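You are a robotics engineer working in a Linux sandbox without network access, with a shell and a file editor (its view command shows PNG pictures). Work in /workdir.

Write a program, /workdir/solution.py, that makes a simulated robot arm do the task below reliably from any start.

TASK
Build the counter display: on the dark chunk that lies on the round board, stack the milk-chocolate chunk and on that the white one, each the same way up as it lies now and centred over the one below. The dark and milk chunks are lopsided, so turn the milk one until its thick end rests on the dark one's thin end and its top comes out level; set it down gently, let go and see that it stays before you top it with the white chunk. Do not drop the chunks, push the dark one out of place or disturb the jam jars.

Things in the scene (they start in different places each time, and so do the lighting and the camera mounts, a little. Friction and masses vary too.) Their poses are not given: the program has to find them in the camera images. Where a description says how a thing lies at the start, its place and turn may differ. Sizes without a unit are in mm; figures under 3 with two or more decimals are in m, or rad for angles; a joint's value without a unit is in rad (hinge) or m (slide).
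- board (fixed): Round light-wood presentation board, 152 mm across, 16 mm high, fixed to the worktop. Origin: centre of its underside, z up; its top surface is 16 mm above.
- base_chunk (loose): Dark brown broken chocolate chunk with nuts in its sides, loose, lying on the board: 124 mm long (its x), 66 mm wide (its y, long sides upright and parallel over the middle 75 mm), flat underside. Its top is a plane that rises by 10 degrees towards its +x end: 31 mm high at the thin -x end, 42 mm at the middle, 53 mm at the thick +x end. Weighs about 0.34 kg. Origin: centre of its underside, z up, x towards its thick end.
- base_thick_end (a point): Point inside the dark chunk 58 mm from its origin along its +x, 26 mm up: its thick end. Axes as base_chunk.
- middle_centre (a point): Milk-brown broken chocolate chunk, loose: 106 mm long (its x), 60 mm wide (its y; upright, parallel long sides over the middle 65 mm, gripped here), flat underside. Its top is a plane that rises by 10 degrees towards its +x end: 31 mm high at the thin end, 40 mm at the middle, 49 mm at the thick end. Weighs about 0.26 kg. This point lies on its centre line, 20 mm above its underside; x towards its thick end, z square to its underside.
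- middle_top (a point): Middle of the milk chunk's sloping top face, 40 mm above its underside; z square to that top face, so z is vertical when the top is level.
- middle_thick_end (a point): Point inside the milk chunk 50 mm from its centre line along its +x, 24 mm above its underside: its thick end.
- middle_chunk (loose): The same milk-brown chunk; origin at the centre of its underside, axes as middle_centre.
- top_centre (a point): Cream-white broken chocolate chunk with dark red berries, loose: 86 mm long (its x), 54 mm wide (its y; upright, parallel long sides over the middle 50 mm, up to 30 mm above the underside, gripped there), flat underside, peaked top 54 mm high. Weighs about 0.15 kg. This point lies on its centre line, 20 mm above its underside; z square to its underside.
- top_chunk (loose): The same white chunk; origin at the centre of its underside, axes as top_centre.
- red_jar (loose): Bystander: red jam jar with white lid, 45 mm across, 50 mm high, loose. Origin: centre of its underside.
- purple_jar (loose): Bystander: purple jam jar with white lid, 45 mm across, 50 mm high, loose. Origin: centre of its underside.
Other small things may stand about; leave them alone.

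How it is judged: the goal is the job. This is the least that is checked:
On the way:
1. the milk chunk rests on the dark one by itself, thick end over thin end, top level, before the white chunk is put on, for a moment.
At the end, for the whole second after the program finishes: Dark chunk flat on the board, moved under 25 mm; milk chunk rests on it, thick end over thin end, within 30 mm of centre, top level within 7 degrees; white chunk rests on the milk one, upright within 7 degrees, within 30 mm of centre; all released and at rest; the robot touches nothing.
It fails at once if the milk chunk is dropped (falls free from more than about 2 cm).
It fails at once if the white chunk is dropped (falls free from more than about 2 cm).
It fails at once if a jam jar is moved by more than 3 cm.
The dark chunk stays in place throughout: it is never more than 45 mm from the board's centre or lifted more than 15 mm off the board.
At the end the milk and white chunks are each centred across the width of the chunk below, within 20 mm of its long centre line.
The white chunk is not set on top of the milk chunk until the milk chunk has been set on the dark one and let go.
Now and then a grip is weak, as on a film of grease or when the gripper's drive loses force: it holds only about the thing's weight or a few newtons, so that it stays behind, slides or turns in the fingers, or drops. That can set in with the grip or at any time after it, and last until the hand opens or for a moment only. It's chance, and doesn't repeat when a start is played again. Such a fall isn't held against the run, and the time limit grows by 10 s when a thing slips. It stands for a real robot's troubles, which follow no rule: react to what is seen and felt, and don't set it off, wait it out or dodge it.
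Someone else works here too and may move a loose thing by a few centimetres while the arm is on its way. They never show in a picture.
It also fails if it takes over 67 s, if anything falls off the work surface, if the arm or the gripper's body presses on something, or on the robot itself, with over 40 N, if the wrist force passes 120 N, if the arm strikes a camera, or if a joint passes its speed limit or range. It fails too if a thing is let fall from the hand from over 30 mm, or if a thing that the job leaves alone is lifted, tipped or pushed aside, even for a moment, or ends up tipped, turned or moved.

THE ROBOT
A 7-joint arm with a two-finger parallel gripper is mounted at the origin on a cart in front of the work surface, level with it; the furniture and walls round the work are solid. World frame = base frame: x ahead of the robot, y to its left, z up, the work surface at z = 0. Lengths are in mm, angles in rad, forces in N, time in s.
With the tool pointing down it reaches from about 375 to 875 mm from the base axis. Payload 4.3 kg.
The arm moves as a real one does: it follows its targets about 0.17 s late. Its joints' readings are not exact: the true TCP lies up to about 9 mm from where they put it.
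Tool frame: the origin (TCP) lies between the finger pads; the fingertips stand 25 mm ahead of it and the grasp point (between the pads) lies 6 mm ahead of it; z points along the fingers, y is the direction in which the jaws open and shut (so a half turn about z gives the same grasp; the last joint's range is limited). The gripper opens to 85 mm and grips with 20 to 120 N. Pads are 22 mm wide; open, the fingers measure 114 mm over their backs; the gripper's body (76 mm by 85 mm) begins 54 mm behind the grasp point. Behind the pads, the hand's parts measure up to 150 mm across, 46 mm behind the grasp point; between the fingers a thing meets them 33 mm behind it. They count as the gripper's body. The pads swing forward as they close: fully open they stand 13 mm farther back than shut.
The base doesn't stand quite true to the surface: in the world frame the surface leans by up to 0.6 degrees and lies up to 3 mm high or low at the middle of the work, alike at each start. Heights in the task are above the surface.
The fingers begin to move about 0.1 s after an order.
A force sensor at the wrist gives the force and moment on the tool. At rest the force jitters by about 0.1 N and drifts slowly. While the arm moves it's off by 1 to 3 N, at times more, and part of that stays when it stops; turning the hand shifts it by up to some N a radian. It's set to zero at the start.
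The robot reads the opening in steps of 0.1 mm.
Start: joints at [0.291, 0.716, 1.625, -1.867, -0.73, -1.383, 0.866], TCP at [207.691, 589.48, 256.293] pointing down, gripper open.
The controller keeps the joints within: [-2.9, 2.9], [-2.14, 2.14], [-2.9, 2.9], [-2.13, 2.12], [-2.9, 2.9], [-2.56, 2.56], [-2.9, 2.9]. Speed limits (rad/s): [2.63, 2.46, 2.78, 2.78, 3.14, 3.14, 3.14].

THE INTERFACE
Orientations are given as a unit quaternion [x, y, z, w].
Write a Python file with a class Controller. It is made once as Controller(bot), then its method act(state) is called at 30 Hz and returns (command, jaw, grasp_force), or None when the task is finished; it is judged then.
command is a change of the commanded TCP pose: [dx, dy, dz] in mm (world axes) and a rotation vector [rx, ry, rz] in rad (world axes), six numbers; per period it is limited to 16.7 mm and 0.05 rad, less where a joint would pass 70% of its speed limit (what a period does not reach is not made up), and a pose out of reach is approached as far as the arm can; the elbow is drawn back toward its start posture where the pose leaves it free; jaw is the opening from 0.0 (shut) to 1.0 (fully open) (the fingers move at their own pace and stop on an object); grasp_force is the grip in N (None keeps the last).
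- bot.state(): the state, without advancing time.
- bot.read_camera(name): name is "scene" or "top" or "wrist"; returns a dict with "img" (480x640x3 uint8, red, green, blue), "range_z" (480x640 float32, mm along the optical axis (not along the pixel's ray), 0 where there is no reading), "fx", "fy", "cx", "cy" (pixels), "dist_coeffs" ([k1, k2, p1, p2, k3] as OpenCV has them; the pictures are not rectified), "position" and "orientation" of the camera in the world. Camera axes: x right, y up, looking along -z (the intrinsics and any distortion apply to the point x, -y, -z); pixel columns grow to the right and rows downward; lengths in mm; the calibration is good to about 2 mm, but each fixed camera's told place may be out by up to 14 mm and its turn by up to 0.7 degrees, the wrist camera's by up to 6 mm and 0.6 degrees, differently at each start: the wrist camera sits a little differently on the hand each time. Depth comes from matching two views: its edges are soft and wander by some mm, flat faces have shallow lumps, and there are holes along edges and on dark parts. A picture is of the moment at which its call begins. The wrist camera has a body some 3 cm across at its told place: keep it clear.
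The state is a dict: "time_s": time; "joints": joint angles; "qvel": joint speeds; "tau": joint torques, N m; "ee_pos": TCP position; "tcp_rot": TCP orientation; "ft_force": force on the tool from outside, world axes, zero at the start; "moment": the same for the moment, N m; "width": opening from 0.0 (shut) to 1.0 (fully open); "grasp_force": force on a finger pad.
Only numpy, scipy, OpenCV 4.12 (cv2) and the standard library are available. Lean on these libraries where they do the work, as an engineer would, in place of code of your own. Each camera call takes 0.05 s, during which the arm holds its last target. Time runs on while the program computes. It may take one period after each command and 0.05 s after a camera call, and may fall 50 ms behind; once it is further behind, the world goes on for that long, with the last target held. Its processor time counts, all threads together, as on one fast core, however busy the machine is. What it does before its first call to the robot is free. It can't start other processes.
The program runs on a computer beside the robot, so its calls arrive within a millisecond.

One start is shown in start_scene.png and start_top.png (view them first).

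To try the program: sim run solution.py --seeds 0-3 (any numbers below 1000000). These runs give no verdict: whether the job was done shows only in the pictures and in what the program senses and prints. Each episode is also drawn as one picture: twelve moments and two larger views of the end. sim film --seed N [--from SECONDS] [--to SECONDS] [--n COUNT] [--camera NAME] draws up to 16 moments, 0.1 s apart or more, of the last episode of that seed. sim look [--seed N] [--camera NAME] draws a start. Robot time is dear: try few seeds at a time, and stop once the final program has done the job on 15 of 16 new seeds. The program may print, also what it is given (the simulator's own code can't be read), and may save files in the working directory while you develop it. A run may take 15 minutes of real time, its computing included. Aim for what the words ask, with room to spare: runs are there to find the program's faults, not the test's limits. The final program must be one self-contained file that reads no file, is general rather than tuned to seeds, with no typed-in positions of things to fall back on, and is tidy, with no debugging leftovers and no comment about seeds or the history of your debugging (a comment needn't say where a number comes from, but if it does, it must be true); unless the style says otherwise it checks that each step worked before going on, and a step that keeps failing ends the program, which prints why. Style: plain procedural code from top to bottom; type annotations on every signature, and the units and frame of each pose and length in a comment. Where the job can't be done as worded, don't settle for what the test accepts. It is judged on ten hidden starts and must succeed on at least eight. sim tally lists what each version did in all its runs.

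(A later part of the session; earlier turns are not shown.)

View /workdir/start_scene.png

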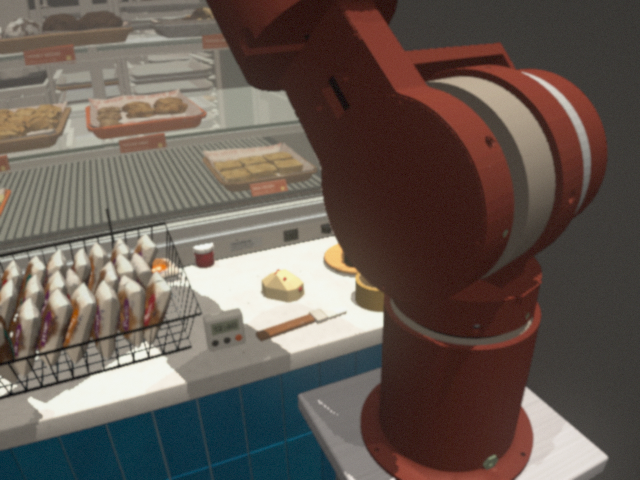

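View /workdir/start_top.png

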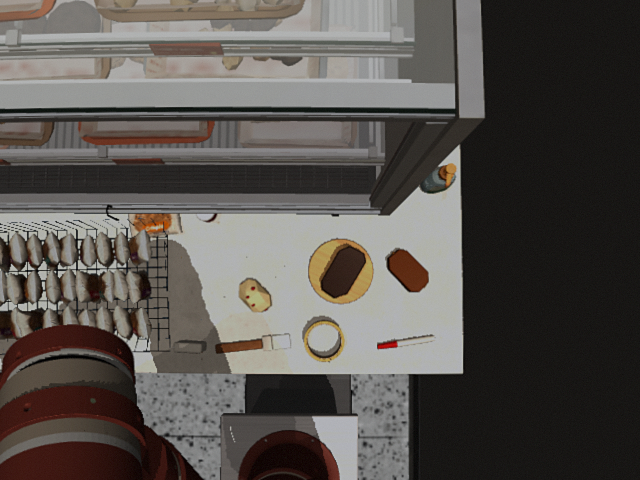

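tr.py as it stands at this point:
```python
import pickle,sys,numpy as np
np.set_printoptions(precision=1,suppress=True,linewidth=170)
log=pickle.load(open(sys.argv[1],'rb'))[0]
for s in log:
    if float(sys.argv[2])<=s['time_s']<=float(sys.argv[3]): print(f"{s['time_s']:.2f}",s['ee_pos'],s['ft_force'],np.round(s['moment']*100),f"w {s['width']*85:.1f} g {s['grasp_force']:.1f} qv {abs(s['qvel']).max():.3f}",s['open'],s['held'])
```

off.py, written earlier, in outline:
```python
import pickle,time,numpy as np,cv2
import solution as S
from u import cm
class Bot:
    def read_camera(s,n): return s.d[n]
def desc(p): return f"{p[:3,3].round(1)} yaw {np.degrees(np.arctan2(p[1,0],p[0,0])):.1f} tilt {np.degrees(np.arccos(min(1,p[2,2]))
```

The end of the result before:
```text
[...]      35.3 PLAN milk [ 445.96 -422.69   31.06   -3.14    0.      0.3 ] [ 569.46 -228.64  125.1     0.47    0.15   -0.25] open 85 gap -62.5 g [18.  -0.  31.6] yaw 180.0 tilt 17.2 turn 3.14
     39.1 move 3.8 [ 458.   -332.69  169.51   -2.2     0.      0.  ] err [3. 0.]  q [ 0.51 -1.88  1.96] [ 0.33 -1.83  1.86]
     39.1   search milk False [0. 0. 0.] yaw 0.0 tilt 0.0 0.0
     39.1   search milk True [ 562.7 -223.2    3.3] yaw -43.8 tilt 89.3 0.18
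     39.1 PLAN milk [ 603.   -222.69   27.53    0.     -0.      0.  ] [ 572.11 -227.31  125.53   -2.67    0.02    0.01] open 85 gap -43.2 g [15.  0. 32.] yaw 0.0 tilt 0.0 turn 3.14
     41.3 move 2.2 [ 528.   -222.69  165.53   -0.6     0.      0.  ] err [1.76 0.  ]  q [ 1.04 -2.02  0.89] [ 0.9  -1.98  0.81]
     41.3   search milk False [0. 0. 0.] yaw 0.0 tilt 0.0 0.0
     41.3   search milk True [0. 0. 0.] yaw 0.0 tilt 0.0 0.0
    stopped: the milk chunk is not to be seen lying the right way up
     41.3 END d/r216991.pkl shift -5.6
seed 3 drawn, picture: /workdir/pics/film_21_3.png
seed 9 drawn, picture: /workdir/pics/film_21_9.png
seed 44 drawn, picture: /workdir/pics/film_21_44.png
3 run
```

View /workdir/pics/film_21_3.png

```bash
cd /workdir; python tr.py d/r216999.pkl 38.2 49.5 | awk 'NR%4==1' | cut -c1-130; cat > shots.py <<'E'
from off import *
log,shots,H,Wl=pickle.load(open(__import__('sys').argv[1],'rb'));ims=[]
for i,s in enumerate(shots):
    if s['name']!='wrist' or i==0: continue
    im=np.clip(s['raw']['img'][...,::-1]*1.3,0,255).astype(np.uint8).copy();b=Bot();b.d={'wrist':s['raw']};w=S.World(b,s['st'],s['st']['joints']);w.camera_shift=s['shift'];sh=S.take_shot(w,'wrist')
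    for n,p in (shots[i+1]['chunks'] if i+1<len(shots) else s['chunks']).items():
        c=S.transform(np.linalg.inv(sh.camera)@p,S.SHAPES[n].corners[8:])
        if (c[:,2]>20).all():
            for u,v in S.project(sh,c)*2:
                if abs(u)<2000 and abs(v)<2000:cv2.circle(im,(int(u),int(v)),3,{'dark':(255,0,0),'milk':(0,255,0),'white':(255,0,255)}[n],-1)
    cv2.putText(im,f"{i} {s['st']['time_s']:.1f}",(5,470),0,1,(0,255,255),2);ims.append(cv2.resize(im,(480,360)))
ims=ims[:16];ims+=[ims[0]*0]*(-len(ims)%4);cv2.imwrite('m.png',np.vstack([np.hstack(ims[i:i+4]) for i in range(0,len(ims),4)]))
E
python shots.py d/r216991.pkl; cp m.png m2.png; python shots.py d/r217009.pkl
```

View /workdir/m2.png

View /workdir/m.png

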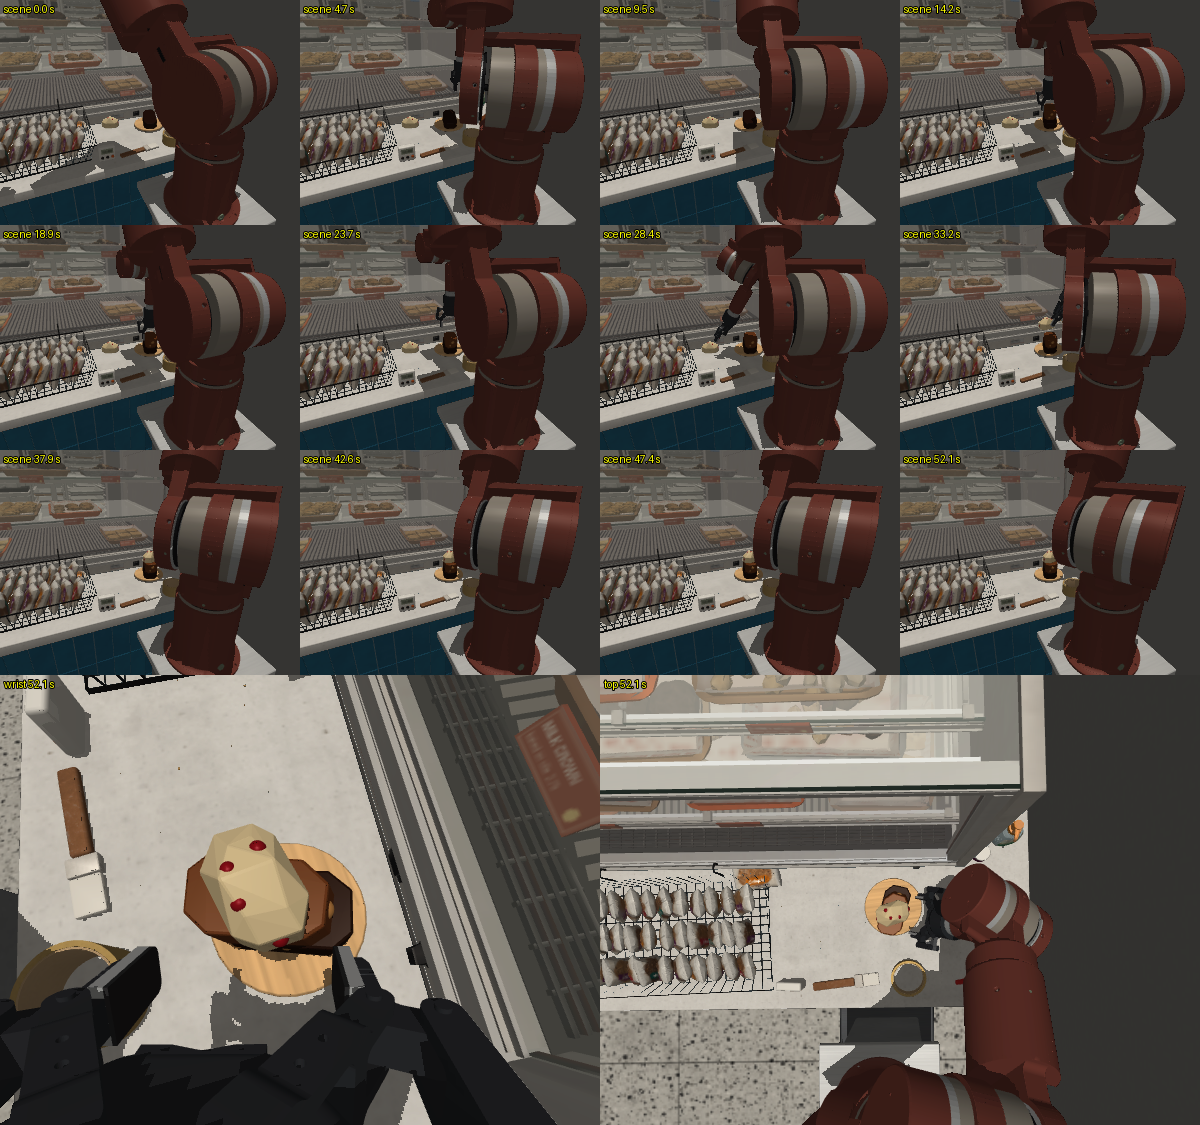

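```text
38.21 [489.6 -80.6 126.3] [-1.3 -0.3  6.9] [29. 29. 15.] w 54.3 g 30.0 qv 0.005 53.16454332552692 None
38.34 [489.6 -80.6 126.3] [-1.2 -0.1  5.1] [15. 27. 12.] w 54.3 g 29.9 qv 0.003 53.484543325526914 None
38.48 [489.7 -80.6 126.4] [-0.9  0.2  4.4] [10. 26. 10.] w 54.3 g 29.7 qv 0.003 53.80454332552691 None
38.61 [489.4 -80.5 126.3] [-0.2 -0.4  5.5] [16. 11.  1.] w 54.3 g 29.9 qv 0.007 54.1245433255269 None
38.74 [489.1 -80.4 126.2] [-0.3 -0.3  6.2] [23.  9.  1.] w 54.3 g 30.0 qv 0.003 54.444543325526894 None
38.88 [489.1 -80.4 126.2] [-0.4  0.4  3.2] [ 2. 16.  4.] w 54.6 g 25.2 qv 0.003 54.73987880390496 None
39.01 [489.3 -80.5 126.2] [-0.7  0.2  3.1] [-1. 21.  6.] w 54.8 g 21.7 qv 0.007 54.88539176455093 None
39.14 [489.4 -80.6 126.2] [-0.5  0.2  2.1] [-11.  19.   4.] w 55.0 g 19.9 qv 0.002 55.008040821797216 None
39.27 [489.4 -80.6 126.2] [-0.4  0.3  1.2] [-22.  16.   3.] w 55.1 g 18.4 qv 0.002 55.12485700085294 None
39.41 [489.4 -80.6 126.2] [-0.2  0.3  0.4] [-31.  15.   3.] w 55.2 g 17.0 qv 0.002 55.236458963391996 None
39.54 [489.5 -80.6 126.2] [-0.2  0.2 -0.3] [-40.  14.   2.] w 55.4 g 15.7 qv 0.002 55.34323789451179 None
39.67 [489.5 -80.6 126.2] [-0.2  0.1 -0.7] [-45.  12.   1.] w 55.4 g 14.5 qv 0.001 55.445541410028014 None
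39.81 [489.5 -80.6 126.2] [-0.2  0.  -0.7] [-45.  12.   1.] w 55.5 g 13.4 qv 0.001 55.54365414364233 None
39.94 [489.5 -80.6 126.2] [-0.1  0.  -0.8] [-46.  12.   0.] w 55.6 g 12.4 qv 0.001 55.637879019322185 None
40.08 [489.5 -80.6 126.2] [-0.2  0.1 -0.9] [-47.  11.   1.] w 55.8 g 11.4 qv 0.001 55.728474444481854 None
40.21 [489.5 -80.6 126.3] [-0.1  0.  -0.9] [-47.  10.   0.] w 55.8 g 10.4 qv 0.006 55.815632541163204 None
40.34 [489.1 -80.5 126.3] [-0.   0.1 -1. ] [-48.  11.   0.] w 55.9 g 9.5 qv 0.002 55.89942998450788 None
40.48 [489.1 -80.5 126.4] [ 0.   0.1 -1. ] [-47.  11.   1.] w 55.9 g 8.8 qv 0.001 55.980195793349615 None
40.61 [489.1 -80.5 126.4] [-0.1 -0.  -0.9] [-48.  10.   1.] w 56.0 g 8.0 qv 0.002 56.05550881942735 None
40.74 [489.2 -80.5 126.4] [-0.1  0.  -1. ] [-47.  11.   0.] w 56.0 g 7.4 qv 0.002 56.124592329293186 None
40.88 [489.2 -80.5 126.4] [-0.   0.1 -0.9] [-47.  10.   1.] w 56.2 g 6.8 qv 0.001 56.18814799320264 None
41.01 [489.2 -80.5 126.4] [-0.1  0.1 -1. ] [-47.  11.   1.] w 56.2 g 6.3 qv 0.001 56.246803055493324 None
41.14 [489.2 -80.5 126.4] [-0.1  0.1 -0.8] [-47.  11.   1.] w 56.3 g 5.8 qv 0.001 56.30108259748008 None
41.27 [489.2 -80.5 126.4] [-0.1  0.  -0.9] [-47.  10.   0.] w 56.3 g 5.4 qv 0.002 56.35145436653907 None
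41.41 [489.2 -80.5 126.4] [ 0.   0.1 -0.9] [-46.  10.   1.] w 56.4 g 5.0 qv 0.001 56.39831447452231 None
41.54 [489.2 -80.5 126.4] [-0.1  0.1 -1. ] [-45.  11.   1.] w 56.4 g 4.7 qv 0.001 56.44200958600094 None
41.67 [489.2 -80.5 126.4] [ 0.1  0.1 -0.9] [-46.  12.   1.] w 56.4 g 4.4 qv 0.001 56.48285487704388 None
41.81 [489.2 -80.5 126.4] [-0.   0.1 -0.9] [-46.  11.   1.] w 56.6 g 4.1 qv 0.001 56.52112115794271 None
41.94 [489.2 -80.5 126.5] [-0.   0.1 -0.9] [-46.  11.   0.] w 56.6 g 3.9 qv 0.001 56.55704179288814 None
42.08 [489.2 -80.5 126.5] [-0.   0.  -0.8] [-46.  11.   0.] w 56.6 g 3.7 qv 0.001 56.59083338894487 None
42.21 [489.4 -80.7 126.4] [-0.2  0.  -0.9] [-45.  10.   1.] w 56.6 g 3.5 qv 0.005 56.622734099594275 None
42.34 [489.5 -80.7 126.4] [-0.2  0.1 -0.9] [-45.  11.   1.] w 56.7 g 3.3 qv 0.001 56.65290511480682 None
42.48 [489.5 -80.7 126.4] [-0.2  0.  -0.8] [-45.  11.   1.] w 56.7 g 3.1 qv 0.001 56.681401023923286 None
42.61 [489.5 -80.7 126.4] [-0.1  0.  -0.8] [-45.  11.   1.] w 56.7 g 2.9 qv 0.001 56.70839222339523 None
42.74 [489.5 -80.7 126.4] [-0.   0.1 -0.9] [-46.  11.   2.] w 56.7 g 2.8 qv 0.001 56.734395309246935 None
42.88 [489.5 -80.7 126.4] [-0.1  0.1 -0.9] [-45.  11.   2.] w 56.7 g 2.6 qv 0.001 56.75959943687126 None
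43.01 [489.5 -80.7 126.4] [-0.1  0.1 -0.9] [-45.  11.   1.] w 56.8 g 2.5 qv 0.000 56.78406009193283 None
43.14 [489.5 -80.7 126.4] [-0.   0.  -0.7] [-45.  11.   2.] w 56.8 g 2.4 qv 0.001 56.8078161439977 None
43.27 [489.5 -80.7 126.4] [-0.   0.  -0.8] [-45.  12.   1.] w 56.8 g 2.3 qv 0.001 56.83090847650522 None
43.41 [489.5 -80.7 126.4] [-0.1 -0.  -0.8] [-46.  12.   1.] w 56.8 g 2.1 qv 0.001 56.85337133480114 None
43.54 [489.5 -80.7 126.4] [-0.1  0.1 -0.7] [-45.  11.   1.] w 56.8 g 2.0 qv 0.001 56.87523787398279 None
43.67 [489.5 -80.7 126.4] [-0.1  0.1 -0.9] [-45.  12.   2.] w 56.8 g 1.9 qv 0.001 56.89653963175016 None
43.81 [489.5 -80.7 126.4] [-0.1  0.1 -0.7] [-45.  11.   1.] w 57.0 g 1.8 qv 0.001 56.91730268377066 None
43.94 [489.5 -80.7 126.4] [-0.   0.1 -0.9] [-45.  11.   2.] w 57.0 g 1.7 qv 0.001 56.93755365728952 None
44.08 [489.5 -80.7 126.4] [-0.1 -0.  -0.9] [-44.  12.   1.] w 57.0 g 1.7 qv 0.001 56.957317821358586 None
44.21 [489.5 -80.7 126.4] [-0.1  0.  -0.8] [-45.  11.   1.] w 57.0 g 1.6 qv 0.001 56.97662430893804 None
44.34 [489.5 -80.7 126.4] [-0.1  0.1 -0.8] [-45.  11.   1.] w 57.0 g 1.5 qv 0.001 56.99548971315817 None
44.48 [489.5 -80.7 126.4] [-0.1  0.  -0.8] [-45.  12.   2.] w 57.0 g 1.4 qv 0.001 57.01393751289784 None
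44.61 [489.5 -80.7 126.4] [-0.1  0.  -0.8] [-45.  11.   1.] w 57.0 g 1.3 qv 0.001 57.03198784771014 None
44.74 [489.5 -80.7 126.4] [-0.1  0.  -0.8] [-45.  11.   1.] w 57.1 g 1.3 qv 0.001 57.0496578444276 None
44.88 [489.5 -80.7 126.4] [-0.1  0.1 -0.8] [-45.  11.   1.] w 57.1 g 1.2 qv 0.001 57.0669674956655 None
45.01 [489.5 -80.7 126.4] [-0.1  0.1 -0.8] [-45.  12.   1.] w 57.1 g 1.1 qv 0.001 57.08393278826296 None
45.14 [489.5 -80.7 126.4] [ 0.   0.1 -0.8] [-45.  11.   1.] w 57.1 g 1.1 qv 0.002 57.10056719316555 None
45.27 [489.5 -80.7 126.4] [-0.   0.1 -0.9] [-45.  12.   1.] w 57.1 g 1.0 qv 0.001 57.116872215733316 None
45.41 [489.5 -80.7 126.4] [-0.1  0.  -0.8] [-44.  11.   1.] w 57.1 g 1.0 qv 0.000 57.132908424228205 None
45.54 [489.5 -80.7 126.4] [-0.1  0.  -0.8] [-45.  11.   1.] w 57.1 g 0.9 qv 0.001 57.148908424228196 None
45.67 [489.5 -80.7 126.4] [-0.1 -0.  -0.8] [-45.  11.   0.] w 57.1 g 0.9 qv 0.001 57.152908424228194 None
45.81 [489.5 -80.7 126.4] [ 0.   0.1 -0.8] [-45.  11.   1.] w 57.1 g 0.9 qv 0.001 57.152908424228194 None
45.94 [489.5 -80.7 126.4] [-0.1  0.1 -0.8] [-45.  11.   1.] w 57.1 g 0.9 qv 0.001 57.152908424228194 None
46.23 [489.5 -80.7 126.4] [ 0.  -0.  -0.8] [-46.  10.  -0.] w 57.2 g 0.8 qv 0.001 57.197908424228196 None
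46.56 [489.5 -80.7 126.4] [-0.2  0.1  0. ] [-36.  10.   2.] w 57.2 g 0.3 qv 0.001 57.2579084242282 None
46.89 [489.5 -80.7 126.4] [-0.1  0.   0.2] [-37.  10.   2.] w 57.2 g 0.2 qv 0.001 57.3179084242282 None
47.23 [489.5 -80.7 126.4] [-0.1 -0.   0.2] [-35.   9.   2.] w 57.4 g 0.1 qv 0.001 57.3779084242282 None
47.56 [489.5 -80.7 126.4] [ 0.  -0.   0.3] [-35.   9.   1.] w 57.5 g 0.0 qv 0.001 57.57790842422819 None
47.89 [489.5 -80.7 126.4] [0.1 0.1 0.4] [-33.   7.  -0.] w 57.6 g 0.0 qv 0.001 57.827908424228184 None
48.23 [489.5 -80.7 126.4] [0.1 0.  0.4] [-34.   6.  -0.] w 58.3 g 0.0 qv 0.001 58.827908424228184 None
48.56 [489.5 -80.7 126.4] [0.1 0.1 0.3] [-34.   6.   1.] w 59.9 g 0.0 qv 0.001 76.0 None
48.69 [489.5 -80.7 126.4] [0.1 0.  0.4] [-33.   7.   0.] w 68.1 g 0.0 qv 0.001 76.0 None
48.83 [489.5 -80.7 126.4] [0.1 0.  0.3] [-33.   7.  -0.] w 76.1 g 0.0 qv 0.001 76.0 None
48.96 [489.5 -80.7 126.4] [ 0.1 -0.1  0.5] [-34.   6.  -0.] w 76.1 g 0.0 qv 0.001 76.0 None
49.09 [489.2 -81.2 126.8] [ 0.   0.1 -0.2] [-35.   7.  -1.] w 76.1 g 0.0 qv 0.058 76.0 None
49.23 [486.9 -83.6 132.5] [-0.  -0.  -0.1] [-33.   8.   1.] w 76.1 g 0.0 qv 0.205 76.0 None
49.36 [487.2 -90.9 144.3] [-0.6  0.8  0.1] [-33.   6.  -1.] w 76.1 g 0.0 qv 0.219 76.0 None
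49.49 [486.6 -98.5 156.6] [-0.1  0.4  0.4] [-33.   6.  -1.] w 76.1 g 0.0 qv 0.225 76.0 None
```

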